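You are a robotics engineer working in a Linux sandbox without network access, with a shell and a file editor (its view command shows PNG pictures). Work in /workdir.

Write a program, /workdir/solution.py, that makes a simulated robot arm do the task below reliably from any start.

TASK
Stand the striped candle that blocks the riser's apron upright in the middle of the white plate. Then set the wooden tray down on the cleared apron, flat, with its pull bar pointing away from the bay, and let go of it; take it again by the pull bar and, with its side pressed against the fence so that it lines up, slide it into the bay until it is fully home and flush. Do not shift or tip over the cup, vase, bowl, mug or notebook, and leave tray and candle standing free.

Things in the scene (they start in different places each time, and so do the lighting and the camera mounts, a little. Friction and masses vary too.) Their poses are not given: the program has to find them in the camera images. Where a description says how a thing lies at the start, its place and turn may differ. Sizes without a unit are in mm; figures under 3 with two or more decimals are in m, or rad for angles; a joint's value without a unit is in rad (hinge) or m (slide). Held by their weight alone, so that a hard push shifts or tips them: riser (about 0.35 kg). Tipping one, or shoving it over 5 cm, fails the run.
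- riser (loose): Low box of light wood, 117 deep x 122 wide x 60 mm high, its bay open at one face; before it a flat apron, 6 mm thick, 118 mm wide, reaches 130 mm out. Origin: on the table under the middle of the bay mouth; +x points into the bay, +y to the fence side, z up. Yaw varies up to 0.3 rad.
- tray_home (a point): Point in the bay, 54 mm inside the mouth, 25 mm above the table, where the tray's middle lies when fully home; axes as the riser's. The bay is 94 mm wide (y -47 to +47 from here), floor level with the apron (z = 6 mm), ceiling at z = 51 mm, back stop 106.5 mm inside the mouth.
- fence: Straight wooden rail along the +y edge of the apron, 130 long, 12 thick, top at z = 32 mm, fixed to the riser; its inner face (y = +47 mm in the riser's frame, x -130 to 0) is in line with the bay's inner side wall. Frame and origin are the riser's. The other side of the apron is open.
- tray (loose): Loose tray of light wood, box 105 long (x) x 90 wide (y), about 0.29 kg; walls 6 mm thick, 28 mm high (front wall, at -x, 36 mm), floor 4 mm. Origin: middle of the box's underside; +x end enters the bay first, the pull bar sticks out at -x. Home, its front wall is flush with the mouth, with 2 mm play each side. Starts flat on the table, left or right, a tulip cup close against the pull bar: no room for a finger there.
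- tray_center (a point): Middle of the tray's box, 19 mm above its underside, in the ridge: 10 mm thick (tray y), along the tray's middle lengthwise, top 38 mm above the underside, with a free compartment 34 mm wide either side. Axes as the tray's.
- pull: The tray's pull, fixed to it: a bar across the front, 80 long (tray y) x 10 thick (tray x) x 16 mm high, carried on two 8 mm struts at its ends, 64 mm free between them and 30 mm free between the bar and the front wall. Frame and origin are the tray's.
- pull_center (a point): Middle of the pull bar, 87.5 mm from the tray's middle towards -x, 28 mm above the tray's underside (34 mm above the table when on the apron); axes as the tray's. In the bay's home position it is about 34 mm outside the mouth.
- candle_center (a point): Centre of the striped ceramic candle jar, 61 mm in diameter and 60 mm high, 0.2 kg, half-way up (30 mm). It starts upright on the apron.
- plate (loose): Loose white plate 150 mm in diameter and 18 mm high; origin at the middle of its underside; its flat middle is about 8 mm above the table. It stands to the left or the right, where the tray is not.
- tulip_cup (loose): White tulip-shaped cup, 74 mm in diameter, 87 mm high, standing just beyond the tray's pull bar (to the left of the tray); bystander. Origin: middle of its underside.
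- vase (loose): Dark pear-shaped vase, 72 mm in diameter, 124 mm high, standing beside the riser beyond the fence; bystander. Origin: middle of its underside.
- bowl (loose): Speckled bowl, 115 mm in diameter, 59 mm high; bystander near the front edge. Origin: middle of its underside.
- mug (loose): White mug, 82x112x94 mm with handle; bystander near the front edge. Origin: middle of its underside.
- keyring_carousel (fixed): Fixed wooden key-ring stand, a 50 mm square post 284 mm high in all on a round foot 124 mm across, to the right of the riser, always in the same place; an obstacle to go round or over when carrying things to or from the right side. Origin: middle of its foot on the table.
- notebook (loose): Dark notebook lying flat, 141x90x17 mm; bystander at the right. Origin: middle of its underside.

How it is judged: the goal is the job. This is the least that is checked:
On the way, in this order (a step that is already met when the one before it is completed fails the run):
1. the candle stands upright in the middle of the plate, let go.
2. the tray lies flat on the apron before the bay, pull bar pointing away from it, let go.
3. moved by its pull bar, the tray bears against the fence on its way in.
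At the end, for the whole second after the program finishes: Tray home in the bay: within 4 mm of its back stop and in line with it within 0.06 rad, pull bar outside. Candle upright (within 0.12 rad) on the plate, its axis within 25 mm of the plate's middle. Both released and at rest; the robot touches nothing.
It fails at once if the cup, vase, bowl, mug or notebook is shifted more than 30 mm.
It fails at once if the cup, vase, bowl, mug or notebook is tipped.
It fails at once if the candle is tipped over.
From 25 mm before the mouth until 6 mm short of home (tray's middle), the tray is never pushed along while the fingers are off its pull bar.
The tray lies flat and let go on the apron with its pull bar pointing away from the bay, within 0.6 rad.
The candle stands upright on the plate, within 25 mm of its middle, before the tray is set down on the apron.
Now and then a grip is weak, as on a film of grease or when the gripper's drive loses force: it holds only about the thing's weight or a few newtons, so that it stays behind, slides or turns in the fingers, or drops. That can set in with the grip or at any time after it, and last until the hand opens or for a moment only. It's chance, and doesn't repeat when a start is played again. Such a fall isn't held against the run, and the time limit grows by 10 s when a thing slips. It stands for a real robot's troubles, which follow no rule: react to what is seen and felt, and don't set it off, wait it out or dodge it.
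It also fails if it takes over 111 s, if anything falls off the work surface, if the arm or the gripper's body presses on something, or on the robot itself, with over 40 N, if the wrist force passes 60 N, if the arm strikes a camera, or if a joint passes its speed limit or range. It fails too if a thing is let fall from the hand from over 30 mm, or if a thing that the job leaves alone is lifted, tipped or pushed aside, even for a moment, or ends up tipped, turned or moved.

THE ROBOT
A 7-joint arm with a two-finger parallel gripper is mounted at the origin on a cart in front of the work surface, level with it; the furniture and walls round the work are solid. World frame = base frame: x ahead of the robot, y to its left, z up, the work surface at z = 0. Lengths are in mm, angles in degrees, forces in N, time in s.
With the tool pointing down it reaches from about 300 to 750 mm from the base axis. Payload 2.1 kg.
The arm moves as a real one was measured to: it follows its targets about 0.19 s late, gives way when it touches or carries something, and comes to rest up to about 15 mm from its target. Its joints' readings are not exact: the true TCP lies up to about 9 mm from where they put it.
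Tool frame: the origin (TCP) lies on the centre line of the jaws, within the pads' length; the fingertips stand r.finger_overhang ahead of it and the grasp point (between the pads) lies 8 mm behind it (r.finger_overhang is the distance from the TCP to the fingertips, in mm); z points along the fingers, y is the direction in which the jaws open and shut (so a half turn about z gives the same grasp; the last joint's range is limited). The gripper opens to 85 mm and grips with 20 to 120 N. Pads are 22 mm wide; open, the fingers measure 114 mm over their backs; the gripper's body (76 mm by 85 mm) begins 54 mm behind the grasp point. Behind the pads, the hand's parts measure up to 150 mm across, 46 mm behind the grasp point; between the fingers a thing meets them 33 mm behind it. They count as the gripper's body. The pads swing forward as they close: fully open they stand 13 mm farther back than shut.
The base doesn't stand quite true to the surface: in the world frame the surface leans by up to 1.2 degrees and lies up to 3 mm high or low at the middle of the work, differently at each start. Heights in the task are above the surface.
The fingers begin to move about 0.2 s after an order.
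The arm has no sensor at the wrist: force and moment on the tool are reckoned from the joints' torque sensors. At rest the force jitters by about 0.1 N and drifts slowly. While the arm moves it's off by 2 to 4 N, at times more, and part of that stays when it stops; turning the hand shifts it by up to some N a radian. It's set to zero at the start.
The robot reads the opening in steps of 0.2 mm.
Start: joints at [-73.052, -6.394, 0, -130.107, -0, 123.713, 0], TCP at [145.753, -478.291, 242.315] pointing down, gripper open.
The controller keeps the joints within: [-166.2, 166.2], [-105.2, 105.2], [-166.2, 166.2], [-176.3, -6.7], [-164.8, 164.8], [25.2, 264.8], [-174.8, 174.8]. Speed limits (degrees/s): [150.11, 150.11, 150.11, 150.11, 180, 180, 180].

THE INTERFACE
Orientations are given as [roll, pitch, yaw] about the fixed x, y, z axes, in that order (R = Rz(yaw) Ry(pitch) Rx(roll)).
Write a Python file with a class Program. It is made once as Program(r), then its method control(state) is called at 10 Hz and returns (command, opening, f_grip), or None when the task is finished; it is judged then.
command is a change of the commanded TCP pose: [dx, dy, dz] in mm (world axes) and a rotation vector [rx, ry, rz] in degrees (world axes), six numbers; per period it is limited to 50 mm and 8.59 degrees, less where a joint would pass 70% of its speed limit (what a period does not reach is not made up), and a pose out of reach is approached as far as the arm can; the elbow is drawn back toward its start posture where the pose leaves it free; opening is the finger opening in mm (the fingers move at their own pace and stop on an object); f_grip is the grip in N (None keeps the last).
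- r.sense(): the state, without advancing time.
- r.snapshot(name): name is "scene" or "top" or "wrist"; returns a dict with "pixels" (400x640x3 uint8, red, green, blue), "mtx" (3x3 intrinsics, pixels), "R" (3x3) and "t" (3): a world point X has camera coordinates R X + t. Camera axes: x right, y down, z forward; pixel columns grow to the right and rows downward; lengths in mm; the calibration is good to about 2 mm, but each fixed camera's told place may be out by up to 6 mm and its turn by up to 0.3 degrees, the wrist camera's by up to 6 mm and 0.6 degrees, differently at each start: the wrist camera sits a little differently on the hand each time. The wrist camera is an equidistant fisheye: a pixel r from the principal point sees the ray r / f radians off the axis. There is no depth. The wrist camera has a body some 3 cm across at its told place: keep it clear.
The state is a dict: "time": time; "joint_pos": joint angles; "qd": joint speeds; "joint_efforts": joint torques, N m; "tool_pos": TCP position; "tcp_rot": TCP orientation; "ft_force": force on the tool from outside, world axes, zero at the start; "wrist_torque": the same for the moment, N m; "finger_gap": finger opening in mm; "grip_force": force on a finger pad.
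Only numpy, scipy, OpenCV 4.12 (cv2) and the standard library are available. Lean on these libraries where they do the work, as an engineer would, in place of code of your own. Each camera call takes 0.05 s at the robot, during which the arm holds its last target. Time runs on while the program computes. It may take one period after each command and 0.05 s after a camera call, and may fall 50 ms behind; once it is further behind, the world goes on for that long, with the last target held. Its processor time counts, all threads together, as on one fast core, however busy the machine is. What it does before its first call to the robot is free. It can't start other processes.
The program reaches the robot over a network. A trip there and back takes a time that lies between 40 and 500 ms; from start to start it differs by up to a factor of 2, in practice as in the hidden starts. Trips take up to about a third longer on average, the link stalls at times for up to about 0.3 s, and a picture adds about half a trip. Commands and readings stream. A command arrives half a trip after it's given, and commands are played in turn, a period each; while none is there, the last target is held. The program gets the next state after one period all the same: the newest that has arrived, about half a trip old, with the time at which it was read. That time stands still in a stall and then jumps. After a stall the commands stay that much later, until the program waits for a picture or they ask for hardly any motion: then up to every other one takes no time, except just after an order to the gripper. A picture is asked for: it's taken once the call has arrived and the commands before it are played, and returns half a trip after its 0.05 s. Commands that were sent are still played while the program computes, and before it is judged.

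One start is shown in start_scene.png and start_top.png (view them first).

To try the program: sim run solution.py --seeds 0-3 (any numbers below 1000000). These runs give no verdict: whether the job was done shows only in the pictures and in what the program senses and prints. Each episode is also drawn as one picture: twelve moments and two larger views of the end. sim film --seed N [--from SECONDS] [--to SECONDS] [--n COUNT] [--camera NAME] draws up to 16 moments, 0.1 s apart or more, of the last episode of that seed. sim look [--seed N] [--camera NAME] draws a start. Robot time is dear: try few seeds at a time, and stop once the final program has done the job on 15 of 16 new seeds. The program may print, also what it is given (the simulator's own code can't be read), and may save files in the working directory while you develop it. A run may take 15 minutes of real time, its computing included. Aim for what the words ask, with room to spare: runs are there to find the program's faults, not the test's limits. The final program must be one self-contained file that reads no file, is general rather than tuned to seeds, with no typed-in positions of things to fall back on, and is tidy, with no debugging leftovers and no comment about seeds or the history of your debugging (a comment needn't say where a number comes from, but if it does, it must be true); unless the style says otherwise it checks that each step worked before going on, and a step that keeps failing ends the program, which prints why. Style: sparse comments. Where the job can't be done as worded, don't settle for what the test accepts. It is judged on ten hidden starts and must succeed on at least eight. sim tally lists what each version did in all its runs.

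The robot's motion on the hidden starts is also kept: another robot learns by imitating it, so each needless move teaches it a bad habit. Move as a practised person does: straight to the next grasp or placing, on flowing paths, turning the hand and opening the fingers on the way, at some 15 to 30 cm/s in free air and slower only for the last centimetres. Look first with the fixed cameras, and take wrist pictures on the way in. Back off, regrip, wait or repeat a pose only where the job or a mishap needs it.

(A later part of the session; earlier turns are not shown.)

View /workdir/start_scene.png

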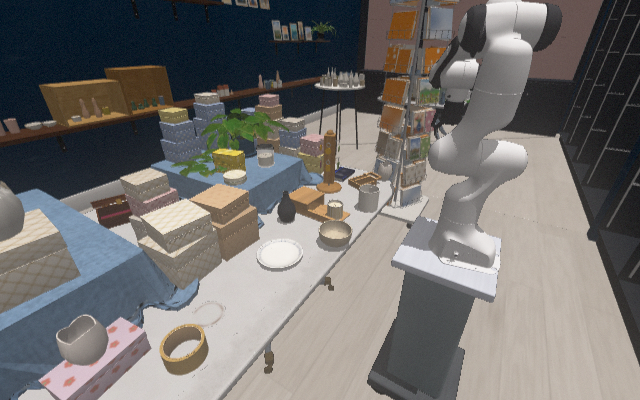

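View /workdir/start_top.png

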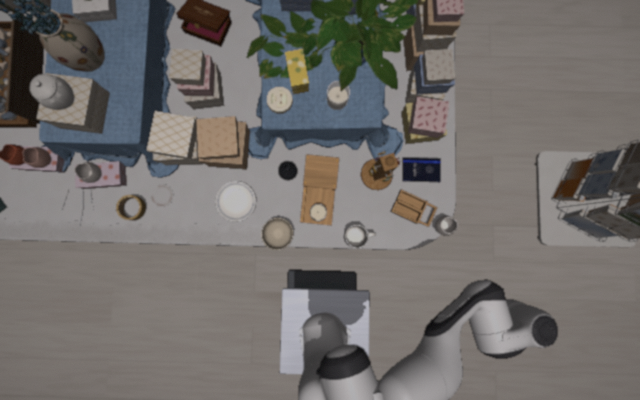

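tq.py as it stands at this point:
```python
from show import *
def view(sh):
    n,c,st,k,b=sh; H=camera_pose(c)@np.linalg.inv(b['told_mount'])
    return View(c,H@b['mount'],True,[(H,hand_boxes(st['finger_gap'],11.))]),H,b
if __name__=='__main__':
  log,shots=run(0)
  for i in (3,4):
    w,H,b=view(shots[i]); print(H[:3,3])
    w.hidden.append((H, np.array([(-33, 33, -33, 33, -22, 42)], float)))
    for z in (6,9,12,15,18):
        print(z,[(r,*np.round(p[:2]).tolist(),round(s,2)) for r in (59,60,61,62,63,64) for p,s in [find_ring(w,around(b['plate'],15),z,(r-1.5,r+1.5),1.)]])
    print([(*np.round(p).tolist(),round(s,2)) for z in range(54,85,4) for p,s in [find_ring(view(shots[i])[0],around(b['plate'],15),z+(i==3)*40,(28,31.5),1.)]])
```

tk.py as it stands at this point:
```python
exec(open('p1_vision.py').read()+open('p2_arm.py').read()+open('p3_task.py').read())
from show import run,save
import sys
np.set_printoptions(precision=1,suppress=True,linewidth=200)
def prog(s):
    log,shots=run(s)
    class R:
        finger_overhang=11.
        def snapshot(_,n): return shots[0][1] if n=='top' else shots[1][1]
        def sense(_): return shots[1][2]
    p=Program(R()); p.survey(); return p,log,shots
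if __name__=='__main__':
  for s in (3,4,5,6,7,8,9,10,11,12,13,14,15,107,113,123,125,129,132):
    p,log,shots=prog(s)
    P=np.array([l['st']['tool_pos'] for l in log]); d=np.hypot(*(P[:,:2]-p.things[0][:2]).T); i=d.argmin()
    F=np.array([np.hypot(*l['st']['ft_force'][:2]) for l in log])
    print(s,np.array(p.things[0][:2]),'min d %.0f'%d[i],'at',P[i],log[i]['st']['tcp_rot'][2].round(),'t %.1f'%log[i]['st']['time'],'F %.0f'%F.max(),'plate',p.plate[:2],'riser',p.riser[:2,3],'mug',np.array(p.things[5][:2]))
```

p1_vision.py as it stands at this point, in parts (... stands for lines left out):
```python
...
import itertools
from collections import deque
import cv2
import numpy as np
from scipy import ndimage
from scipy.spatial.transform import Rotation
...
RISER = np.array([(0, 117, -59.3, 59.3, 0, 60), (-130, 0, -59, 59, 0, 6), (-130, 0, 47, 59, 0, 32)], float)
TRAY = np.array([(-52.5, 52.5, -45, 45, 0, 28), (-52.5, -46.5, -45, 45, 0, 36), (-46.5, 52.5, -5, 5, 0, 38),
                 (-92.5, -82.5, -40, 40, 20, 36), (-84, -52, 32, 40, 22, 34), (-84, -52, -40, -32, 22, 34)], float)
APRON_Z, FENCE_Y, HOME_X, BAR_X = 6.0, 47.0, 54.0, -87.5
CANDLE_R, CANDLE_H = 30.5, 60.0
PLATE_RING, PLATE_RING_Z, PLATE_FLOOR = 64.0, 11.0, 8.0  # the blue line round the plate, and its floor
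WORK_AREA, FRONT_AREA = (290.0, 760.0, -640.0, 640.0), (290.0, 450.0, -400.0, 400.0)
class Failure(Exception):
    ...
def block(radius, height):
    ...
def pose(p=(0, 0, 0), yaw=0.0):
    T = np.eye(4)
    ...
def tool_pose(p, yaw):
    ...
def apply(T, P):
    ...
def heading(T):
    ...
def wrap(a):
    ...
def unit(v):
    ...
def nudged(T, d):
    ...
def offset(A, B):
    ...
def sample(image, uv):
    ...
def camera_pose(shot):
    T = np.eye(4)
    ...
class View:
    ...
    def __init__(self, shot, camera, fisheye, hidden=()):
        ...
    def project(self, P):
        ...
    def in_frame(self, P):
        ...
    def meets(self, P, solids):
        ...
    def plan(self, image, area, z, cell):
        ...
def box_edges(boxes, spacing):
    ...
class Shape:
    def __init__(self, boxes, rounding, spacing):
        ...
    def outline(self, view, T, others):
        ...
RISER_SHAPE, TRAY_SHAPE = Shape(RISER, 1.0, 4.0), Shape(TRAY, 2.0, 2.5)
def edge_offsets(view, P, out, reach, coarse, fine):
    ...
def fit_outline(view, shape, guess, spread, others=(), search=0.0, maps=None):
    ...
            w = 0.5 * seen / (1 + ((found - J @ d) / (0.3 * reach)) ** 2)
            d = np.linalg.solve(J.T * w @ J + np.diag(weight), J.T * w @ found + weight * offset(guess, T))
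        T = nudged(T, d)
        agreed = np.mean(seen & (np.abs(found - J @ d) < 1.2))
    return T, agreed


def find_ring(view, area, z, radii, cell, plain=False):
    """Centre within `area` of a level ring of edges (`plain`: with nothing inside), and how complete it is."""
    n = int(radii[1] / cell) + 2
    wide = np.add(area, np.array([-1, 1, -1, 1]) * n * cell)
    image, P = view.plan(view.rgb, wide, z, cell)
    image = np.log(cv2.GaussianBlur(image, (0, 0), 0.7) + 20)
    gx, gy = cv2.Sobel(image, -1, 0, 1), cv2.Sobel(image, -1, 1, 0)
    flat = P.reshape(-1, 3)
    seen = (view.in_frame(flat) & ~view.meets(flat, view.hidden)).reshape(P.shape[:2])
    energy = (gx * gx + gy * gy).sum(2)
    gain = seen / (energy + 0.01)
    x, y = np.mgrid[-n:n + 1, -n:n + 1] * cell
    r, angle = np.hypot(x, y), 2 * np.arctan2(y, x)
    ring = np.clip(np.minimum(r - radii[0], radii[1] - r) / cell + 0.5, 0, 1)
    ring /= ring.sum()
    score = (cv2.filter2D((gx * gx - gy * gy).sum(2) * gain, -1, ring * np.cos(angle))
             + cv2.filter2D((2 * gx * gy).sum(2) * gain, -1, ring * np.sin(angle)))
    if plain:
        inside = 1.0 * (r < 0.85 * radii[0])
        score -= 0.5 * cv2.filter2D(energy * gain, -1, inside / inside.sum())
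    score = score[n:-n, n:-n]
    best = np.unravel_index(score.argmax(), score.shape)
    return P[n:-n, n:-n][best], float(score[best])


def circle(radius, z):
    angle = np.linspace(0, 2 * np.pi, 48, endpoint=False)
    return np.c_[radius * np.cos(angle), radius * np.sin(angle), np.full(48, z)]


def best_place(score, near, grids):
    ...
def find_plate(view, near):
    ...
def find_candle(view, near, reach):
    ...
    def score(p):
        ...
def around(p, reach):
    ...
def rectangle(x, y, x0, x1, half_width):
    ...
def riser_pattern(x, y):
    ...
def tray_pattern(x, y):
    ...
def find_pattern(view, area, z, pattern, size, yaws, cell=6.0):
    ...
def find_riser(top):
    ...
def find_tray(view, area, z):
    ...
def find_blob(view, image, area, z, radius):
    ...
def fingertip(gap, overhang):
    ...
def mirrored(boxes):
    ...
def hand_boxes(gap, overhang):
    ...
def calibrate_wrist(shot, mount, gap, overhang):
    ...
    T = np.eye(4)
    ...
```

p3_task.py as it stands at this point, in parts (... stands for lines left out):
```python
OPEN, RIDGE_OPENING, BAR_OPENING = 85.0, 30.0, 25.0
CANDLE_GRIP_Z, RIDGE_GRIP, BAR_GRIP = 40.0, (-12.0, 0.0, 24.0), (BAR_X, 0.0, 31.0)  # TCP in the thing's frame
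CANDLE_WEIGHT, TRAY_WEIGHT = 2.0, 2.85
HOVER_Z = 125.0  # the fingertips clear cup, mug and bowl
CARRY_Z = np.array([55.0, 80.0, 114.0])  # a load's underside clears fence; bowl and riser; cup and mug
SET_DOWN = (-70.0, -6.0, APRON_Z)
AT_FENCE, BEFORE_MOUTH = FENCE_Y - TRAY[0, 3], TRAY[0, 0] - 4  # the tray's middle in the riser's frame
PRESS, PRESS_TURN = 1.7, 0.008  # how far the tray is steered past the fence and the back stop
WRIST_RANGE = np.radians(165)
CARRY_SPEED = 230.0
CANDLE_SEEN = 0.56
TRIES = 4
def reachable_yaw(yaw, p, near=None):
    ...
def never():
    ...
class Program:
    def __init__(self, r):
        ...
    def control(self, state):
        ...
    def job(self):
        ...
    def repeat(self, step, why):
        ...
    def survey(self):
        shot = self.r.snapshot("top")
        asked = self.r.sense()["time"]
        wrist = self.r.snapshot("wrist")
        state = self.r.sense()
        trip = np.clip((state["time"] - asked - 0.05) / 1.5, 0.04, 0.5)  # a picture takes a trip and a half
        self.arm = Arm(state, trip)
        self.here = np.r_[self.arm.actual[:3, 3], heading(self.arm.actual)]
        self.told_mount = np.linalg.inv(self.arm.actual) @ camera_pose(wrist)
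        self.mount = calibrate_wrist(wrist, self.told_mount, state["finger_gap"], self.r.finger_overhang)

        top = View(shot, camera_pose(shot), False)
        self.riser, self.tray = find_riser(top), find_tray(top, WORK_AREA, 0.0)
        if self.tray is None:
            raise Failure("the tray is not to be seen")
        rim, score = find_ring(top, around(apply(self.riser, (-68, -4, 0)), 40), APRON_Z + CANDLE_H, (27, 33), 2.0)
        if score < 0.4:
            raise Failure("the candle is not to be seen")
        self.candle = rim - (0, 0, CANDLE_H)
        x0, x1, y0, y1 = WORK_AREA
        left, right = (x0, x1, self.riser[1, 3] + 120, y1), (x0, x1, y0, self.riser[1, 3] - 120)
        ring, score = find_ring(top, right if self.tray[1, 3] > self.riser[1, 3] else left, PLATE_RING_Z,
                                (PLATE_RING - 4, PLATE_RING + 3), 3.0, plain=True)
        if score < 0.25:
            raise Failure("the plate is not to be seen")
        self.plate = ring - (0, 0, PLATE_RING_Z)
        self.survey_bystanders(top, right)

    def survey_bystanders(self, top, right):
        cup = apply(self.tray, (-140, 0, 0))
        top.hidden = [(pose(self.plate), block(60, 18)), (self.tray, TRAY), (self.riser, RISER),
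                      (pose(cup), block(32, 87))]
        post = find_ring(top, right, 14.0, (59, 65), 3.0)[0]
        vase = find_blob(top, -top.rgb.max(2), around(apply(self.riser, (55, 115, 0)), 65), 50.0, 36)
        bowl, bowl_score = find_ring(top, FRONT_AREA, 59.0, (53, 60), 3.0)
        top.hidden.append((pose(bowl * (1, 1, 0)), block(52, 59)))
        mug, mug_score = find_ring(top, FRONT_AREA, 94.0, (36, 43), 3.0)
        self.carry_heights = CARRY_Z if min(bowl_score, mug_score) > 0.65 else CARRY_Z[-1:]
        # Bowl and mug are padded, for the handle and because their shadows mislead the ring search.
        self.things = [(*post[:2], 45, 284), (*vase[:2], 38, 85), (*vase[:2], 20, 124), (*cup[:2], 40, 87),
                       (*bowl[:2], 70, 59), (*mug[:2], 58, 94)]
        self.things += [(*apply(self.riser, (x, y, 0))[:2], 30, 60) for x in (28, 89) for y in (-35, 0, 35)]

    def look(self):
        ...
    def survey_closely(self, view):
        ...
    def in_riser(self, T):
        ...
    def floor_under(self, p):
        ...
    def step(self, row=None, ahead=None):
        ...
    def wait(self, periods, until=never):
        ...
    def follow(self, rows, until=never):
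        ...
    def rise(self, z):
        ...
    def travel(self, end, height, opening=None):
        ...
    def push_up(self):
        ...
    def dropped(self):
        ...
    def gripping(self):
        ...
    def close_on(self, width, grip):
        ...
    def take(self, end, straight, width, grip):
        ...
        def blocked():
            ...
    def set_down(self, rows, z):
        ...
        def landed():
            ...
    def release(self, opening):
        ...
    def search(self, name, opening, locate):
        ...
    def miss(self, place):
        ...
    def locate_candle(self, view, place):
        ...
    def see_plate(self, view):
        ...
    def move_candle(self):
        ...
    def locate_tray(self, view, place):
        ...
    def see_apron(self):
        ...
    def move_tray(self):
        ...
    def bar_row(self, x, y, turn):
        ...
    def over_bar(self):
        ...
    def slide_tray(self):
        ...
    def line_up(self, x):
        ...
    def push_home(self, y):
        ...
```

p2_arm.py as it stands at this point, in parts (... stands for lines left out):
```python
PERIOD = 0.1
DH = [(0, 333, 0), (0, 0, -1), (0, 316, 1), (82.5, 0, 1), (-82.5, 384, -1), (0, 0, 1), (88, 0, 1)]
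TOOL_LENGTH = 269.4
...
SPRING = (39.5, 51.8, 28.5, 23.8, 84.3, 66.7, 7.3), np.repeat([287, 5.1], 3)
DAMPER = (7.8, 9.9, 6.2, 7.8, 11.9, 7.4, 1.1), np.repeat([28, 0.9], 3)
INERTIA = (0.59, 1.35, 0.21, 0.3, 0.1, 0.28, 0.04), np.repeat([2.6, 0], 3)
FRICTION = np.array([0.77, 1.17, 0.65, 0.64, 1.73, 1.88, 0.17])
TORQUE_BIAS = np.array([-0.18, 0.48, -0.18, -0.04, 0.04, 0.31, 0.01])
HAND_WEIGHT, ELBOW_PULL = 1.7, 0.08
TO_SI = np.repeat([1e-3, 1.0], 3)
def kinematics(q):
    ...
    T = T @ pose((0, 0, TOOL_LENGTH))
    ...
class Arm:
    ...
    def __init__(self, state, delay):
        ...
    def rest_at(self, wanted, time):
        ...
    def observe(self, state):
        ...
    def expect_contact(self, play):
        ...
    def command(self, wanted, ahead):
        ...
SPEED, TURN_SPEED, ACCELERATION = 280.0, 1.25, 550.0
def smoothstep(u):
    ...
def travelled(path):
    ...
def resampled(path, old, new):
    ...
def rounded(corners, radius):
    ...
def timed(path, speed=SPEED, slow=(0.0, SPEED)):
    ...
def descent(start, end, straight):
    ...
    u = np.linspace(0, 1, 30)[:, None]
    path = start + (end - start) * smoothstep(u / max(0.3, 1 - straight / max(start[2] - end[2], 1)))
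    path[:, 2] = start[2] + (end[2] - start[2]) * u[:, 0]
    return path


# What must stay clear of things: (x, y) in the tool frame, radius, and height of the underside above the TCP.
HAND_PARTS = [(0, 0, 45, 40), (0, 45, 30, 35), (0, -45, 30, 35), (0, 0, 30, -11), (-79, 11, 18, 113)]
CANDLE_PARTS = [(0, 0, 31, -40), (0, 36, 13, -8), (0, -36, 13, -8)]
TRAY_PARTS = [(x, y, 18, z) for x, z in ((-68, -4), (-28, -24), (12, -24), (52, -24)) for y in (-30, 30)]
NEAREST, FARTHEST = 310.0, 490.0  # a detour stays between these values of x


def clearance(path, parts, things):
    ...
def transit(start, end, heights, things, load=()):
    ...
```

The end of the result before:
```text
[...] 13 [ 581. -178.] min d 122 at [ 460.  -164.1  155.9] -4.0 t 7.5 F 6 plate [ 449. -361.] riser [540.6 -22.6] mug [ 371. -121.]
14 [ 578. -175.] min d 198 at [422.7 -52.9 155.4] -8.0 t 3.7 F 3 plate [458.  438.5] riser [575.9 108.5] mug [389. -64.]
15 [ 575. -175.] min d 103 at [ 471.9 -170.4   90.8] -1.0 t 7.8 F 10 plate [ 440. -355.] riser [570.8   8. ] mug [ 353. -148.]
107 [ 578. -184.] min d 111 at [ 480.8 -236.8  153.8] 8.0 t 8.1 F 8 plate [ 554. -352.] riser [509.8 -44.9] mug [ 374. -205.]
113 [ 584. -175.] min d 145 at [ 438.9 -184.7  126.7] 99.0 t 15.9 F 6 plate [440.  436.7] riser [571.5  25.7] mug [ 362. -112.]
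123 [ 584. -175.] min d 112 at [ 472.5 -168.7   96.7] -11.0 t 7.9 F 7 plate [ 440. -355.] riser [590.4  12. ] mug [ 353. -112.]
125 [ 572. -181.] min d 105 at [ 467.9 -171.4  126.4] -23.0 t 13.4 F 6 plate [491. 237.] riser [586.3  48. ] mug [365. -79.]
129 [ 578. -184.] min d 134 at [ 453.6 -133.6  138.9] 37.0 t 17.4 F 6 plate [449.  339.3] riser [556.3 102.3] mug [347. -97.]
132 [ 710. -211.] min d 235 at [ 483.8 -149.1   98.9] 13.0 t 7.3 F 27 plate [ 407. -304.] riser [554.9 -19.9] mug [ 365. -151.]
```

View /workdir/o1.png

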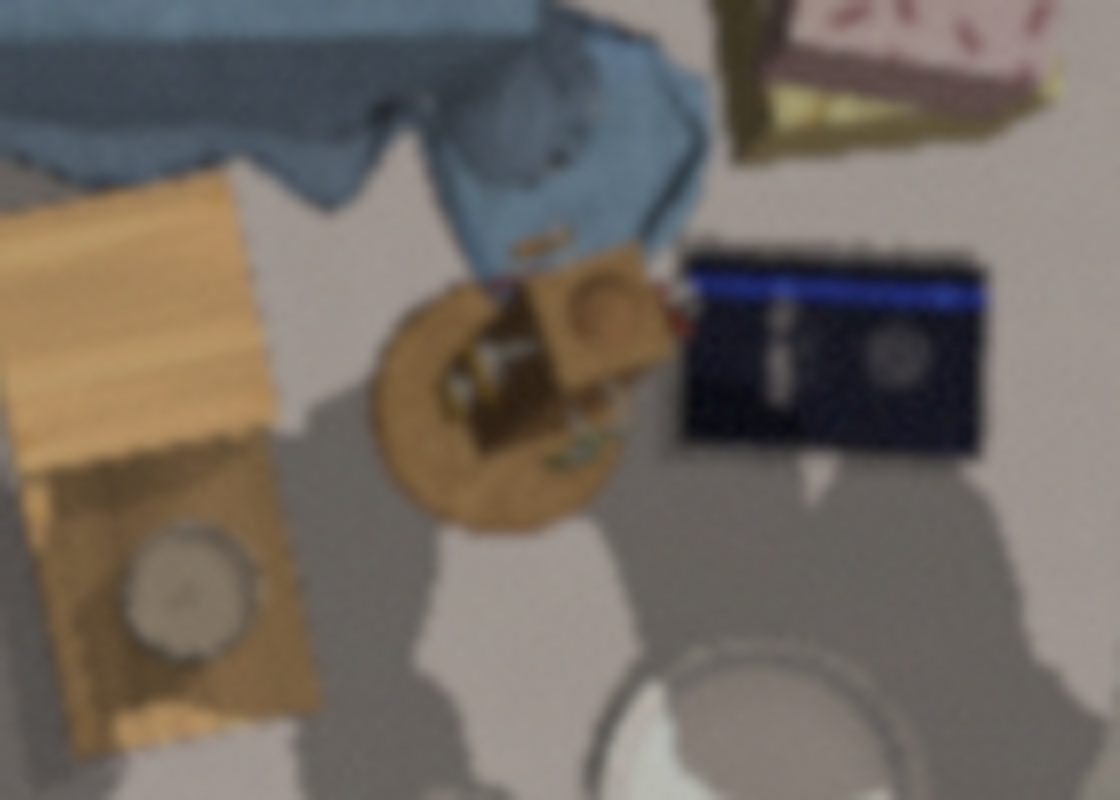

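```bash
cd /workdir && ls data | head -100 | tr '\n' ' '; ls *.py; ls pics | tr '\n' ' '; cat tv.py util.py; python3 - <<'E'
exec(open('tk.py').read().split("if __name__")[0])
for s in (5,7,8,15,107):
    log,shots=run(s); F=np.array([np.hypot(*l['st']['ft_force'][:2]) for l in log])
    for i in np.argsort(-F)[:3]: st=log[i]['st']; print(s,'%.1f'%st['time'],st['tool_pos'],st['ft_force'],st['finger_gap'])
E
```

```text
g24376.pkl g28819.pkl g30327.pkl g40721.pkl g43264.pkl g49753.pkl g51161.pkl g51338.pkl g53053.pkl g53522.pkl g57277.pkl g57358.pkl g57565.pkl g61568.pkl g62695.pkl g63630.pkl p51161.pkl p57565.pkl p61568.pkl r23259.pkl r24376.pkl r28819.pkl r30327.pkl r30945.pkl r35640.pkl r40721.pkl r43264.pkl r48591.pkl r49753.pkl r51161.pkl r51338.pkl r53053.pkl r53522.pkl r56153.pkl r57277.pkl r57358.pkl r57565.pkl r61568.pkl r62695.pkl r63630.pkl r7925.pkl an.py
bench.py
coarse.py
dbg.py
dev.py
fit.py
fit2.py
grab.py
ident.py
kin.py
p1_vision.py
p2_arm.py
p3_task.py
probe.py
scan.py
show.py
solution.py
tb.py
tc.py
tc1.py
te.py
tf.py
th.py
tk.py
tp.py
tpl.py
tq.py
tq2.py
tv.py
util.py
film_21_0.png film_21_1.png film_21_2.png film_22_0.png film_26_1.png film_26_2.png film_26_3.png film_26_4.png film_32_3.png film_32_4.png film_32_5.png film_32_6.png film_32_7.png film_32_8.png film_37_10.png film_37_11.png film_37_12.png film_37_13.png film_37_9.png film_42_1.png film_42_11.png film_42_14.png film_42_15.png film_42_9.png film_48_107.png film_48_113.png film_48_123.png film_48_125.png film_48_129.png film_48_132.png look_1.png look_10.png look_11.png look_12.png look_13.png look_14.png look_15.png look_16.png look_17.png look_18.png look_19.png look_2.png look_20.png look_21.png look_22.png look_23.png look_24.png look_25.png look_26.png look_27.png look_28.png look_29.png look_3.png look_30.png look_31.png look_32.png look_33.png look_34.png look_35.png look_36.png look_37.png look_38.png look_39.png look_4.png look_40.png look_41.png look_5.png look_6.png look_7.png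 look_8.png look_9.png part_0_14.png part_1_132.png part_2_132.png from p1_vision import *
from util import load,KEY,save,pickle
import time
np.set_printoptions(precision=2,suppress=True,linewidth=200)
def six(T): return np.r_[T[:3,3],Rotation.from_matrix(T[:3,:3]).as_euler('xyz',degrees=True)]
def draw(im,v,P,c=(255,0,0),k=2):
    for u in v.project(P): cv2.circle(im,tuple(np.round((u+.5)*k-.5).astype(int).tolist()),1,c,-1)
def circ(c,r): a=np.linspace(0,6.28,50); return c+np.c_[r*np.cos(a),r*np.sin(a),0*a]
def big(v,k=2): return cv2.resize(v.rgb.astype('u1'),None,fx=k,fy=k,interpolation=cv2.INTER_CUBIC)
if __name__=='__main__':
  ims=[]
  for s in range(16):
    d=load(s)['top']; t0=time.time(); v=View(d,camera_pose(d),False)
    R=find_riser(v); T=find_tray(v,WORK_AREA,0.); t1=time.time()
    c,cs=find_ring(v,around(apply(R,(-68,-4,0)),36),66,(27,33),2.)
    side=-np.sign(T[1,3]-R[1,3]); area=(350,560,*sorted((R[1,3]+side*190,side*600)))
    p,ps=find_ring(v,area,16,PLATE_RIM,3.)
    vase=find_blob(v,-v.rgb.max(2),around(apply(R,(55,115,0)),65),50,36)
    post=find_blob(v,v.wood,(450,700,-330,R[1,3]-95),10,62)
    print(s,six(R)[[0,1,5]],six(T)[[0,1,5]],apply(np.linalg.inv(R),c)[:2],'%.2f'%cs,p[:2],'%.2f'%ps,apply(np.linalg.inv(R),vase)[:2],post[:2],'%.2f %.2f'%(t1-t0,time.time()-t1))
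    im=big(v,3)
    for P in (RISER_SHAPE.outline(v,R,[])[0][::3],TRAY_SHAPE.outline(v,T,[])[0][::3],circ(c,30),circ(p,75),circ(vase,36),circ(post,62)): draw(im,v,P,k=3)
    ims.append(im[400:790,480:1420])
  save('o0.png',np.vstack([np.hstack(ims[i:i+2]) for i in range(4,16,2)]))
  ims=[]
  for s in range(3):
    log,pics=pickle.load(open('data/p%s.pkl'%KEY[s],'rb')); P={p[0]:p[1:] for p in pics}
    d=load(s)['top'];v=View(d,camera_pose(d),False);R=find_riser(v); T=find_tray(v,WORK_AREA,0.);c,cs=find_ring(v,around(apply(R,(-68,-4,0)),36),66,(27,33),2.)
    sh,st=P['start']; H=np.eye(4);H[:3,:3]=Rotation.from_euler('xyz',st['tcp_rot'],degrees=True).as_matrix();H[:3,3]=st['tool_pos']
    told=np.linalg.inv(H)@camera_pose(sh); m=calibrate_wrist(sh,told,st['finger_gap'],11.); print('mount',offset(m,told)*[1,1,1,57,57,57],'top',six(R),six(T))
    for n in ('candle_mv','candle','candle_lo','bar','shut','tray'):
        sh,st=P[n]; H=camera_pose(sh)@np.linalg.inv(told); t0=time.time()
        w=View(sh,H@m,True,[(H,hand_boxes(st['finger_gap'],11.))])
        S,G=(TRAY_SHAPE,T) if n=='tray' else (RISER_SHAPE,R)
        oth=[] if n=='tray' else [(pose(c-[0,0,60]),CANDLE)]
        F,a=fit_outline(w,S,G,(20,20,10,.015,.015,.05),oth,24)
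        cc,cs=find_ring(w,around(c,25),apply(F,(-68,0,66))[2],(28,31.5),1.)
        print(' ',n,six(F),'%.2f'%a,apply(np.linalg.inv(F),cc),'%.2f %.3f'%(cs,time.time()-t0))
        im=big(w);draw(im,w,S.outline(w,F,oth)[0]);draw(im,w,circ(cc,30.5),(0,255,0))
        if n in('candle_lo','bar','tray'): ims.append(im[100:750,380:1240 if n=='bar' else 930])
  save('o1.png',np.vstack([np.hstack(ims[i:i+3]) for i in range(0,9,3)]))
import numpy as np, cv2, pickle, re
L=open('/workdir/grab.log').read()
KEY={int(a):b for a,b in re.findall(r'seed (\d+):.*?printed:\s+(\d+)',L,re.S)}
def load(s): return pickle.load(open('/workdir/data/g%s.pkl'%KEY[s],'rb'))
def ortho(c,z,x0=250,x1=750,y0=-520,y1=520,res=1.0):
    X,Y=np.meshgrid(np.arange(x1,x0,-res),np.arange(y1,y0,-res),indexing='ij')
    P=np.stack([X,Y,np.full_like(X,z)],-1)@c['R'].T+c['t']
    uv=(P/P[...,2:])@c['mtx'].T
    return cv2.remap(c['pixels'],uv[...,0].astype('f4'),uv[...,1].astype('f4'),cv2.INTER_CUBIC)
def save(n,im): cv2.imwrite('/workdir/'+n,im[...,::-1])
5 6.0 [464.6 -24.6  41.2] [-11.6  -0.7  31.9] 59.202
5 18.1 [ 439.9 -304.5  140.9] [ 0.9 -6.  -2.1] 8.694
5 17.9 [ 446.5 -328.7  128.9] [ 1.6 -5.6 -1.8] 8.694
7 6.0 [509.   93.3  45.1] [-14.8  -3.7  48.3] 60.03
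7 17.9 [ 444.7 -344.4   17. ] [-3.6  2.3  2.3] 8.694
7 17.8 [ 444.6 -344.3   17.1] [-3.4  1.6  1.1] 8.694
8 18.9 [409.  387.8 141.2] [ 2.   9.4 -2.2] 8.694
8 19.1 [416.3 350.8 139.4] [ 2.5  8.4 -2.8] 8.694
8 18.8 [407.1 400.4 140.2] [ 1.4  8.5 -1.8] 8.694
15 6.0 [490.6   0.3  41.2] [-9.7 -0.2 14.1] 59.409
15 21.7 [497.3  -5.   23.9] [-4.3  0.4  5.4] 8.901
15 6.3 [492.    0.5  41.3] [-3.9  0.2  5. ] 59.409
107 10.6 [ 555.8 -355.4   48.2] [ 0.5  7.7 14.9] 59.202
107 23.3 [431.8 -60.7  30.4] [-0.6  5.9  9.9] 8.694
107 7.3 [433.2 -83.6 150.2] [ 2.1  4.9 -1. ] 59.202
```

```bash
cd /workdir && cat scan.py; python3 -c "
import cv2
for i in (1,5,6,7,41): print(cv2.imread('pics/look_%d.png'%i).shape)"
```

```text
from tv import *
import subprocess
c=load(0)['top']
for s in range(100,140):
    f=subprocess.run(['sim','look','--seed',str(s),'--camera','top'],capture_output=True,text=True).stdout.split()[-1]
    c['pixels']=cv2.imread(f)[...,::-1]; v=View(c,camera_pose(c),False); T=find_tray(v,WORK_AREA,0.); R=find_riser(v)
    print(s,T[:2,3].round(),'q7 %.0f'%np.degrees(wrap(np.arctan2(T[1,3],T[0,3])-heading(T))),'riser',six(R)[[0,1,5]].round())
(400, 640, 3)
(400, 640, 3)
(400, 640, 3)
(400, 640, 3)
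(400, 640, 3)
```

```bash
cd /workdir && python3 - <<'E'
s=open('p1_vision.py').read()
old=s[s.index('def find_ring('):s.index('def circle(')]
new=old.replace('''def find_ring(view, area, z, radii, cell, plain=False):
    """Centre within `area` of a level ring of edges (`plain`: with nothing inside), and how complete it is."""''',
'''def find_ring(view, area, z, radii, cell, filling=None):
    """Centre within `area` of a level ring of edges round a "plain", "wood" or any filling, and its score."""''')
new=new.replace('''    if plain:
        inside = 1.0 * (r < 0.85 * radii[0])
        score -= 0.5 * cv2.filter2D(energy * gain, -1, inside / inside.sum())
''','''    if filling:
        wrong = energy * gain if filling == "plain" else 1 - seen * view.plan(view.wood, wide, z, cell)[0]
        inside = 1.0 * (r < 0.85 * radii[0])
        score -= 0.5 * cv2.filter2D(wrong, -1, inside / inside.sum())
''')
open('p1_vision.py','w').write(s.replace(old,new))
s=open('p3_task.py').read()
s=s.replace('3.0, plain=True)','3.0, "plain")')
s=s.replace('''        post = find_ring(top, right, 14.0, (59, 65), 3.0)[0]
''','''        post, score = find_ring(top, right, 14.0, (59, 65), 3.0, "wood")
        self.dbg = score
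''')
open('p3_task.py','w').write(s)
s=open('p2_arm.py').read()
s=s.replace('''HAND_PARTS = [(0, 0, 45, 40), (0, 45, 30, 35), (0, -45, 30, 35), (0, 0, 30, -11), (-79, 11, 18, 113)]''',
'''FINGER_PARTS, CAMERA_PART, WRIST_BULGE = [(0, 0, 30, -11), (0, 45, 30, 35), (0, -45, 30, 35)], (-79, 11, 18, 113), (42, 42, 30, 165)
HAND_PARTS = [(0, 0, 45, 40), *FINGER_PARTS, CAMERA_PART, WRIST_BULGE]''').replace('''FINGER_PARTS, CAMERA_PART, WRIST_BULGE = [(0, 0, 30, -11), (0, 45, 30, 35), (0, -45, 30, 35)], (-79, 11, 18, 113), (42, 42, 30, 165)
HAND_PARTS = [(0, 0, 45, 40), *FINGER_PARTS, CAMERA_PART, WRIST_BULGE]''','''CAMERA_PART, WRIST_BULGE = (-79, 11, 18, 113), (42, 42, 30, 165)
HAND_PARTS = [(0, 0, 45, 40), (0, 45, 30, 35), (0, -45, 30, 35), (0, 0, 30, -11), CAMERA_PART, WRIST_BULGE]''')
open('p2_arm.py','w').write(s)
E
cat > tall.py <<'E'
exec(open('tk.py').read().split("if __name__")[0])
from util import load
import glob,pickle
_,sh0=run(132)
tops=[(s,load(s)['top']) for s in range(16)]+[(s,run(s)[1][0][1]) for s in (107,113,123,125,129,132)]
for f in sorted(glob.glob('pics/look_*.png'),key=lambda f:int(f[10:-4])):
    c=dict(load(0)['top']); c['pixels']=cv2.imread(f)[...,::-1]; tops.append((f[5:-4],c))
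for s,c in tops:
    class R:
        finger_overhang=11.
        def snapshot(_,n): return c if n=='top' else sh0[1][1]
        def sense(_): return sh0[1][2]
    p=Program(R())
    try: p.survey()
    except Failure as e: print(s,e); continue
    y=heading(p.riser)
    a=transit(np.r_[p.candle[:2],46,y],np.r_[p.plate[:2],95,y],p.carry_heights+40,p.things,CANDLE_PARTS)
    g=apply(p.tray,RIDGE_GRIP); G=p.riser@pose(SET_DOWN); ty=reachable_yaw(heading(p.tray),g)
    b=transit(np.r_[g,ty],np.r_[apply(G,RIDGE_GRIP),y],[138],p.things,TRAY_PARTS)
    c=transit(np.r_[p.plate[:2],48,y],np.r_[g[:2],125,ty],[125],p.things)
    d=transit(np.r_[145,-478,242,-1.27],np.r_[p.candle[:2],135,y],[125],p.things)
    o=[]
    for path,parts in((d,[]),(a,CANDLE_PARTS),(c,[]),(b,TRAY_PARTS)):
        ac,ab=clearance(path,parts+HAND_PARTS,p.things); m=np.maximum(ac,ab).min((0,1)); o.append('%3d/%3d'%(m[0],m[[1,2,4,5]].min()))
    print(s,'post',np.array(p.things[0][:2]),'%.2f'%getattr(p,'dbg',0),'h',a[20,2]-40,*o,'plate',p.plate[:2].round(),'tray',g[:2].round())
E
python3 tall.py
```

```text
0 post [ 581. -178.] 0.68 h 114.0  50/ 36  23/ 43  22/ 20  84/ 55 plate [ 446. -286.] tray [424. 408.]
1 post [ 575. -172.] 0.68 h 80.0 120/ 39 171/ 21  37/ 20  34/ 17 plate [410. 469.] tray [ 401. -275.]
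2 post [ 581. -175.] 0.66 h 55.0  93/ 39 148/ 25  23/ 20  25/-10 plate [419. 351.] tray [ 474. -301.]
3 post [ 578. -184.] 0.67 h 114.0 105/ 34  35/ 20  27/ 20 151/ 29 plate [ 425. -313.] tray [493. 464.]
4 post [ 569. -175.] 0.67 h 55.0  35/ 33  53/ 22  28/ 20  19/ 17 plate [443. 349.] tray [ 405. -315.]
5 post [ 575. -178.] 0.65 h 55.0  55/ 30  62/ 21  24/ 20  19/  2 plate [500. 242.] tray [ 446. -322.]
6 post [ 578. -181.] 0.58 h 55.0  97/ 39 167/ 24  24/ 20  19/  5 plate [398. 447.] tray [ 437. -309.]
7 post [ 581. -175.] 0.66 h 55.0  87/ 39 156/ 32  27/ 20  25/  8 plate [404. 465.] tray [ 449. -337.]
8 post [ 575. -178.] 0.64 h 114.0  55/ 36  23/ 22  27/ 20  98/ 29 plate [ 437. -352.] tray [394. 416.]
9 post [ 584. -178.] 0.65 h 114.0  86/ 34  31/ 20  43/ 20 151/ 26 plate [ 443. -376.] tray [457. 376.]
10 post [ 578. -175.] 0.66 h 55.0  49/ 34  84/ 22  24/ 20  19/ 20 plate [431. 363.] tray [ 476. -346.]
11 post [ 569. -181.] 0.62 h 55.0  81/ 36 129/ 30  55/ 20  19/ 16 plate [410. 403.] tray [ 391. -293.]
12 post [ 578. -175.] 0.68 h 114.0  51/ 31  35/ 20  53/ 20  87/ 22 plate [ 398. -268.] tray [478. 486.]
13 post [ 581. -175.] 0.64 h 114.0  54/ 30  32/ 20  24/ 20  61/  0 plate [ 449. -361.] tray [450. 427.]
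14 post [ 578. -175.] 0.64 h 55.0  65/ 34 151/ 30  63/ 20  31/ 20 plate [458. 439.] tray [ 380. -364.]
15 post [ 575. -175.] 0.55 h 114.0  52/ 36  24/ 20  40/ 20  68/ 42 plate [ 440. -355.] tray [432. 397.]
107 post [ 578. -184.] 0.65 h 114.0  57/ 31  24/ 20  16/ 20  57/ 24 plate [ 554. -352.] tray [410. 459.]
113 post [ 584. -175.] 0.63 h 80.0  64/ 33  94/ 21  24/ 20  19/ 20 plate [440. 437.] tray [ 449. -346.]
123 post [ 584. -175.] 0.61 h 114.0  58/ 36  23/ 36  23/ 20  78/ 55 plate [ 440. -355.] tray [473. 462.]
125 post [ 572. -181.] 0.56 h 55.0  74/ 34 126/ 41  22/ 20  22/ 20 plate [491. 237.] tray [ 447. -267.]
129 post [ 575. -175.] 0.63 h 55.0  82/ 36 154/ 27  27/ 20  19/  8 plate [449. 339.] tray [ 409. -220.]
132 post [ 587. -187.] 0.53 h 114.0  31/ 33  29/ 20  36/ 20  51/  4 plate [ 407. -304.] tray [489. 352.]
look_1 the riser is not to be seen
look_2 post [ 584. -139.] 0.51 h 80.0  62/ 30  74/ 15  22/ 20  21/  9 plate [461. 460.] tray [ 455. -354.]
look_3 post [ 575. -154.] 0.67 h 114.0  85/ 41  35/ 20  23/ 20 155/ 25 plate [ 407. -325.] tray [475. 488.]
look_4 post [ 605. -178.] 0.64 h 55.0 103/ 34 117/ 29  24/ 20  31/ 20 plate [482. 304.] tray [ 489. -335.]
look_5 post [ 572. -148.] 0.64 h 80.0  32/ 34  73/ 21  41/ 20  21/ 20 plate [437. 385.] tray [ 405. -259.]
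look_6 post [ 605. -178.] 0.66 h 114.0  68/ 34  28/ 23  24/ 20  96/ 42 plate [ 488. -319.] tray [416. 454.]
look_7 post [ 605. -172.] 0.65 h 114.0  54/ 34  31/ 20  28/ 20  73/ 44 plate [ 482. -352.] tray [450. 385.]
look_8 post [ 572. -145.] 0.61 h 114.0  73/ 33 116/ 46  44/ 20  20/  9 plate [452. 352.] tray [ 384. -294.]
look_9 post [ 587. -169.] 0.65 h 114.0  57/ 30  21/ 18  16/ 20  57/ 18 plate [ 566. -337.] tray [405. 467.]
look_10 post [ 590. -178.] 0.66 h 80.0  47/ 30  52/  2  26/ 20  19/  0 plate [497. 364.] tray [ 446. -305.]
look_11 post [ 569. -169.] 0.65 h 114.0  26/ 33  23/ 30  22/ 20  41/ 15 plate [ 449. -382.] tray [477. 377.]
look_12 post [ 569. -157.] 0.64 h 114.0  63/ 39  35/ 20  33/ 20 109/ 30 plate [ 401. -310.] tray [409. 375.]
look_13 post [ 584. -178.] 0.67 h 114.0  82/ 44  35/ 20  26/ 20 143/ 29 plate [ 413. -361.] tray [485. 349.]
look_14 post [ 578. -178.] 0.66 h 80.0 115/ 33 126/ 21  24/ 20  19/-13 plate [449. 379.] tray [ 423. -314.]
look_15 post [ 593. -157.] 0.63 h 80.0  57/ 33  88/ 21  22/ 20  19/ 20 plate [464. 447.] tray [ 457. -320.]
look_16 post [ 587. -166.] 0.67 h 114.0  56/ 41  28/ 20  26/ 20 118/ 22 plate [ 428. -337.] tray [459. 363.]
look_17 post [ 581. -169.] 0.66 h 55.0  53/ 34  88/ 22  29/ 20  19/ 20 plate [476. 354.] tray [ 457. -368.]
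look_18 post [ 572. -142.] 0.57 h 80.0  28/ 33  69/ 21  48/ 20  19/ 20 plate [392. 458.] tray [ 420. -339.]
look_19 post [ 587. -175.] 0.68 h 114.0  84/ 36  29/ 26  35/ 20 120/ -1 plate [ 455. -331.] tray [472. 383.]
look_20 post [ 575. -151.] 0.66 h 114.0 106/ 33  35/ 20  29/ 20 142/ 28 plate [ 398. -322.] tray [485. 453.]
look_21 post [ 590. -142.] 0.65 h 80.0 102/ 31 117/ 21  56/ 20  36/ 20 plate [434. 414.] tray [ 403. -322.]
look_22 post [ 599. -139.] 0.67 h 80.0  54/ 36 111/ 21  23/ 20  19/ 20 plate [416. 402.] tray [ 499. -312.]
look_23 post [ 584. -136.] 0.63 h 80.0  50/ 30  56/  7  49/ 20  37/  0 plate [491. 355.] tray [ 379. -285.]
look_24 post [ 605. -145.] 0.58 h 80.0  33/ 31  44/ 21  36/ 20  21/  4 plate [410. 403.] tray [ 456. -353.]
look_25 post [ 599. -163.] 0.61 h 114.0  56/ 36  31/ 25  28/ 20  77/ 55 plate [ 455. -334.] tray [501. 474.]
look_26 post [ 572. -178.] 0.66 h 55.0  93/ 40 148/ 22  31/ 20  25/ 16 plate [395. 339.] tray [ 435. -344.]
look_27 post [ 599. -178.] 0.56 h 55.0  75/ 34 124/ 42  29/ 20  22/ 20 plate [527. 233.] tray [ 473. -264.]
look_28 post [ 602. -142.] 0.66 h 80.0  87/ 31 130/ 21  23/ 20  24/ 14 plate [413. 362.] tray [ 504. -272.]
look_29 post [ 599. -172.] 0.66 h 80.0 128/ 30 172/  8  27/ 20  26/  6 plate [428. 469.] tray [ 487. -378.]
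look_30 post [ 611. -154.] 0.66 h 114.0  90/ 30  35/ 10  23/ 20  83/  9 plate [ 482. -325.] tray [406. 418.]
look_31 post [ 572. -163.] 0.65 h 55.0  79/ 36 160/ 25  29/ 20  19/  7 plate [458. 362.] tray [ 404. -196.]
look_32 post [ 611. -139.] 0.67 h 114.0  59/ 39  59/ 29  82/ 20  47/  8 plate [425. 415.] tray [ 431. -350.]
look_33 post [ 599. -172.] 0.62 h 114.0  86/ 39  33/ 20  25/ 20 126/ 43 plate [ 443. -337.] tray [481. 493.]
look_34 post [ 593. -148.] 0.52 h 114.0  22/ 33  23/ 20  26/ 18  45/  5 plate [ 422. -256.] tray [515. 387.]
look_35 post [ 584. -163.] 0.58 h 114.0  70/ 36  30/ 20  24/ 20 165/ 42 plate [ 464. -274.] tray [425. 426.]
look_36 post [ 575. -178.] 0.67 h 114.0  46/ 31  21/ 20  26/ 20  99/ 15 plate [ 419. -250.] tray [474. 431.]
look_37 post [ 599. -160.] 0.67 h 114.0  37/ 36  30/ 20  31/ 20 108/ 29 plate [ 458. -328.] tray [496. 362.]
look_38 post [ 584. -154.] 0.66 h 114.0  67/ 41  26/ 20  53/ 20 142/ 11 plate [ 428. -322.] tray [469. 397.]
look_39 post [ 605. -163.] 0.67 h 80.0  92/ 39 138/ 21  46/ 20  22/ -3 plate [464. 417.] tray [ 429. -374.]
look_40 post [ 575. -157.] 0.57 h 114.0  37/ 31  27/ 20  28/ 20 107/-15 plate [ 455. -340.] tray [415. 425.]
look_41 post [ 563. -169.] 0.64 h 80.0  72/ 34 135/ 21  27/ 20  24/ 14 plate [434. 383.] tray [ 435. -284.]
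```

```bash
cd /workdir && cat > tall2.py <<'E'
src=open('tall.py').read()
src=src[:src.index("    o=[]")]+'''
    ac,ab=clearance(b,TRAY_PARTS+HAND_PARTS,p.things); m=np.maximum(ac,ab)[...,[1,2,4,5]]; i=np.unravel_index(m.argmin(),m.shape)
    rows=np.array([np.r_[apply(p.riser@pose((x,-6,6)),BAR_GRIP),y-np.pi/2] for x in range(-70,55,5)])
    ac,ab=clearance(rows,HAND_PARTS,p.things); n=np.maximum(ac,ab)[...,[0,1,2,4,5]]; j=np.unravel_index(n.argmin(),n.shape)
    if m.min()<8 or n.min()<15: print(s,'%.0f'%m.min(),[int(k) for k in i],'| bar %.0f'%n.min(),[int(k) for k in j],'mug in riser',apply(np.linalg.inv(p.riser),(*p.things[5][:2],0))[:2],'bowl',apply(np.linalg.inv(p.riser),(*p.things[4][:2],0))[:2])
'''
exec(src)
E
python3 tall2.py
```

```text
2 -10 [41, 0, 2] | bar -25 [0, 3, 3] mug in riser [-165.3 -228.1] bowl [-227.7   19.2]
4 18 [41, 1, 3] | bar 10 [0, 0, 4] mug in riser [-214.5 -103.8] bowl [-176.9  224.1]
5 3 [41, 1, 3] | bar 0 [0, 0, 4] mug in riser [-189.4 -104.3] bowl [-236.3  201.2]
6 5 [41, 0, 2] | bar 12 [0, 3, 3] mug in riser [-195.7 -220.2] bowl [-218.   88.]
7 8 [41, 0, 2] | bar -4 [0, 3, 3] mug in riser [-194.  -209.5] bowl [-245.8   31.3]
11 16 [41, 0, 2] | bar 13 [0, 1, 3] mug in riser [-163.8 -202.2] bowl [-244.7   67.9]
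13 1 [41, 1, 3] | bar 3 [0, 0, 4] mug in riser [-160.9 -112.1] bowl [-192.9  201.3]
125 20 [9, 2, 3] | bar 13 [0, 1, 3] mug in riser [-192.8 -167. ] bowl [-256.4   80.4]
132 5 [41, 1, 3] | bar -9 [0, 1, 4] mug in riser [-214.8  -84.5] bowl [-132.9  266.1]
look_1 the riser is not to be seen
look_2 10 [41, 9, 3] | bar 14 [2, 0, 4] mug in riser [-147.8 -123.2] bowl [-94.5 238.6]
look_8 9 [41, 0, 2] | bar 13 [0, 1, 3] mug in riser [-167.9 -168.3] bowl [-201.2  106.5]
look_10 -1 [41, 1, 3] | bar 1 [0, 0, 4] mug in riser [-162.9 -110.3] bowl [-222.1  178.9]
look_11 16 [41, 1, 3] | bar 3 [0, 1, 4] mug in riser [-220.2  -95.3] bowl [-243.8  213. ]
look_14 -14 [41, 0, 2] | bar -1 [0, 3, 3] mug in riser [-118.2 -166.2] bowl [-186.3   88.9]
look_18 20 [16, 2, 3] | bar -18 [0, 1, 4] mug in riser [-243.5  -62.9] bowl [-165.4  199. ]
look_19 -1 [41, 0, 2] | bar 8 [0, 3, 3] mug in riser [-196.8 -178.9] bowl [-204.2   91.8]
look_23 -0 [41, 9, 3] | bar 8 [4, 0, 4] mug in riser [-139.1 -117.4] bowl [-145.5  198.5]
look_24 4 [41, 1, 3] | bar -4 [0, 0, 4] mug in riser [-209.1  -90.2] bowl [-156.   235.7]
look_27 20 [9, 2, 3] | bar 13 [0, 1, 3] mug in riser [-191.9 -166.2] bowl [-257.    83.7]
look_29 7 [41, 9, 3] | bar 27 [7, 0, 4] mug in riser [-123.5 -136.2] bowl [-111.2  153.6]
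look_31 8 [0, 10, 3] | bar 49 [0, 0, 3] mug in riser [-250.5 -146.7] bowl [-177.9  156.9]
look_34 6 [41, 1, 3] | bar -7 [0, 1, 4] mug in riser [-214.6  -86.4] bowl [-132.4  261.2]
look_36 15 [41, 1, 3] | bar 4 [0, 1, 4] mug in riser [-218.4  -96.3] bowl [-204.2  166.4]
look_38 12 [41, 0, 2] | bar 13 [0, 1, 3] mug in riser [-191.5 -237.5] bowl [-213.3  101. ]
look_39 -4 [41, 0, 2] | bar 9 [0, 3, 3] mug in riser [-218.  -209.5] bowl [-189.5   98.2]
look_40 -15 [41, 1, 3] | bar -22 [0, 1, 4] mug in riser [-202.6  -66.1] bowl [-176.4  150.4]
```

```bash
cd /workdir && cat > t5.py <<'E'
from tq import *
ims=[]
for s in (107,113,123,125,129,132,3,4,5,6,7,8):
    log,shots=run(s); sh=shots[6]; w,H,b=view(sh)
    ly=np.linalg.inv(b['riser'])@b['tray']
    R,a=fit_outline(w,RISER_SHAPE,b['riser'],(8,8,.2,.004,.004,.04),[(b['tray'],TRAY)],12)
    g=R@pose((*ly[:2,3],6),heading(ly)); o=[]
    for srch in (0,6):
        T,sn=fit_outline(w,TRAY_SHAPE,g,(6,6,.3,.002,.002,.03),[(R,RISER)],srch); o+=[six(np.linalg.inv(R)@T)[[0,1,5]],'%.2f'%sn]
        if srch==0: T0=T
    print(s,'%.2f'%a,*o)
    im=big(w,4); draw(im,w,TRAY_SHAPE.outline(w,T0,[(R,RISER)])[0],k=4); ims.append(im[450:1250,1250:1900])
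save('o1.png',np.hstack(ims[:3]))
E
python3 t5.py
```

View /workdir/o1.png

```text
107 0.97 [-66.15  -5.81  -0.2 ] 0.60 [-66.15  -5.8   -0.2 ] 0.59
113 0.81 [-70.25  -8.36  -0.22] 0.91 [-70.25  -8.36  -0.22] 0.91
123 1.00 [-68.58  -5.38   0.31] 0.98 [-68.58  -5.38   0.31] 0.98
125 0.80 [-68.02  -6.84  -0.15] 0.86 [-68.01  -6.81  -0.16] 0.85
129 0.76 [-68.8   -7.39   0.03] 0.95 [-68.8   -7.4    0.03] 0.95
132 0.99 [-68.92  -6.77  -0.06] 0.87 [-68.92  -6.77  -0.06] 0.87
3 0.82 [-61.74  -4.56  -0.28] 0.97 [-61.74  -4.57  -0.28] 0.97
4 0.95 [-66.61  -9.34   0.02] 0.87 [-66.61  -9.52  -0.03] 0.89
5 0.94 [-64.58  -8.86   0.12] 0.69 [-64.58  -8.84   0.14] 0.69
6 0.97 [-64.06  -8.66  -0.37] 0.98 [-64.06  -8.66  -0.37] 0.98
7 0.75 [-64.64  -7.4    0.22] 0.98 [-64.64  -7.4    0.22] 0.98
8 0.97 [-63.48  -4.84  -0.05] 0.98 [-63.48  -4.85  -0.06] 0.98
```

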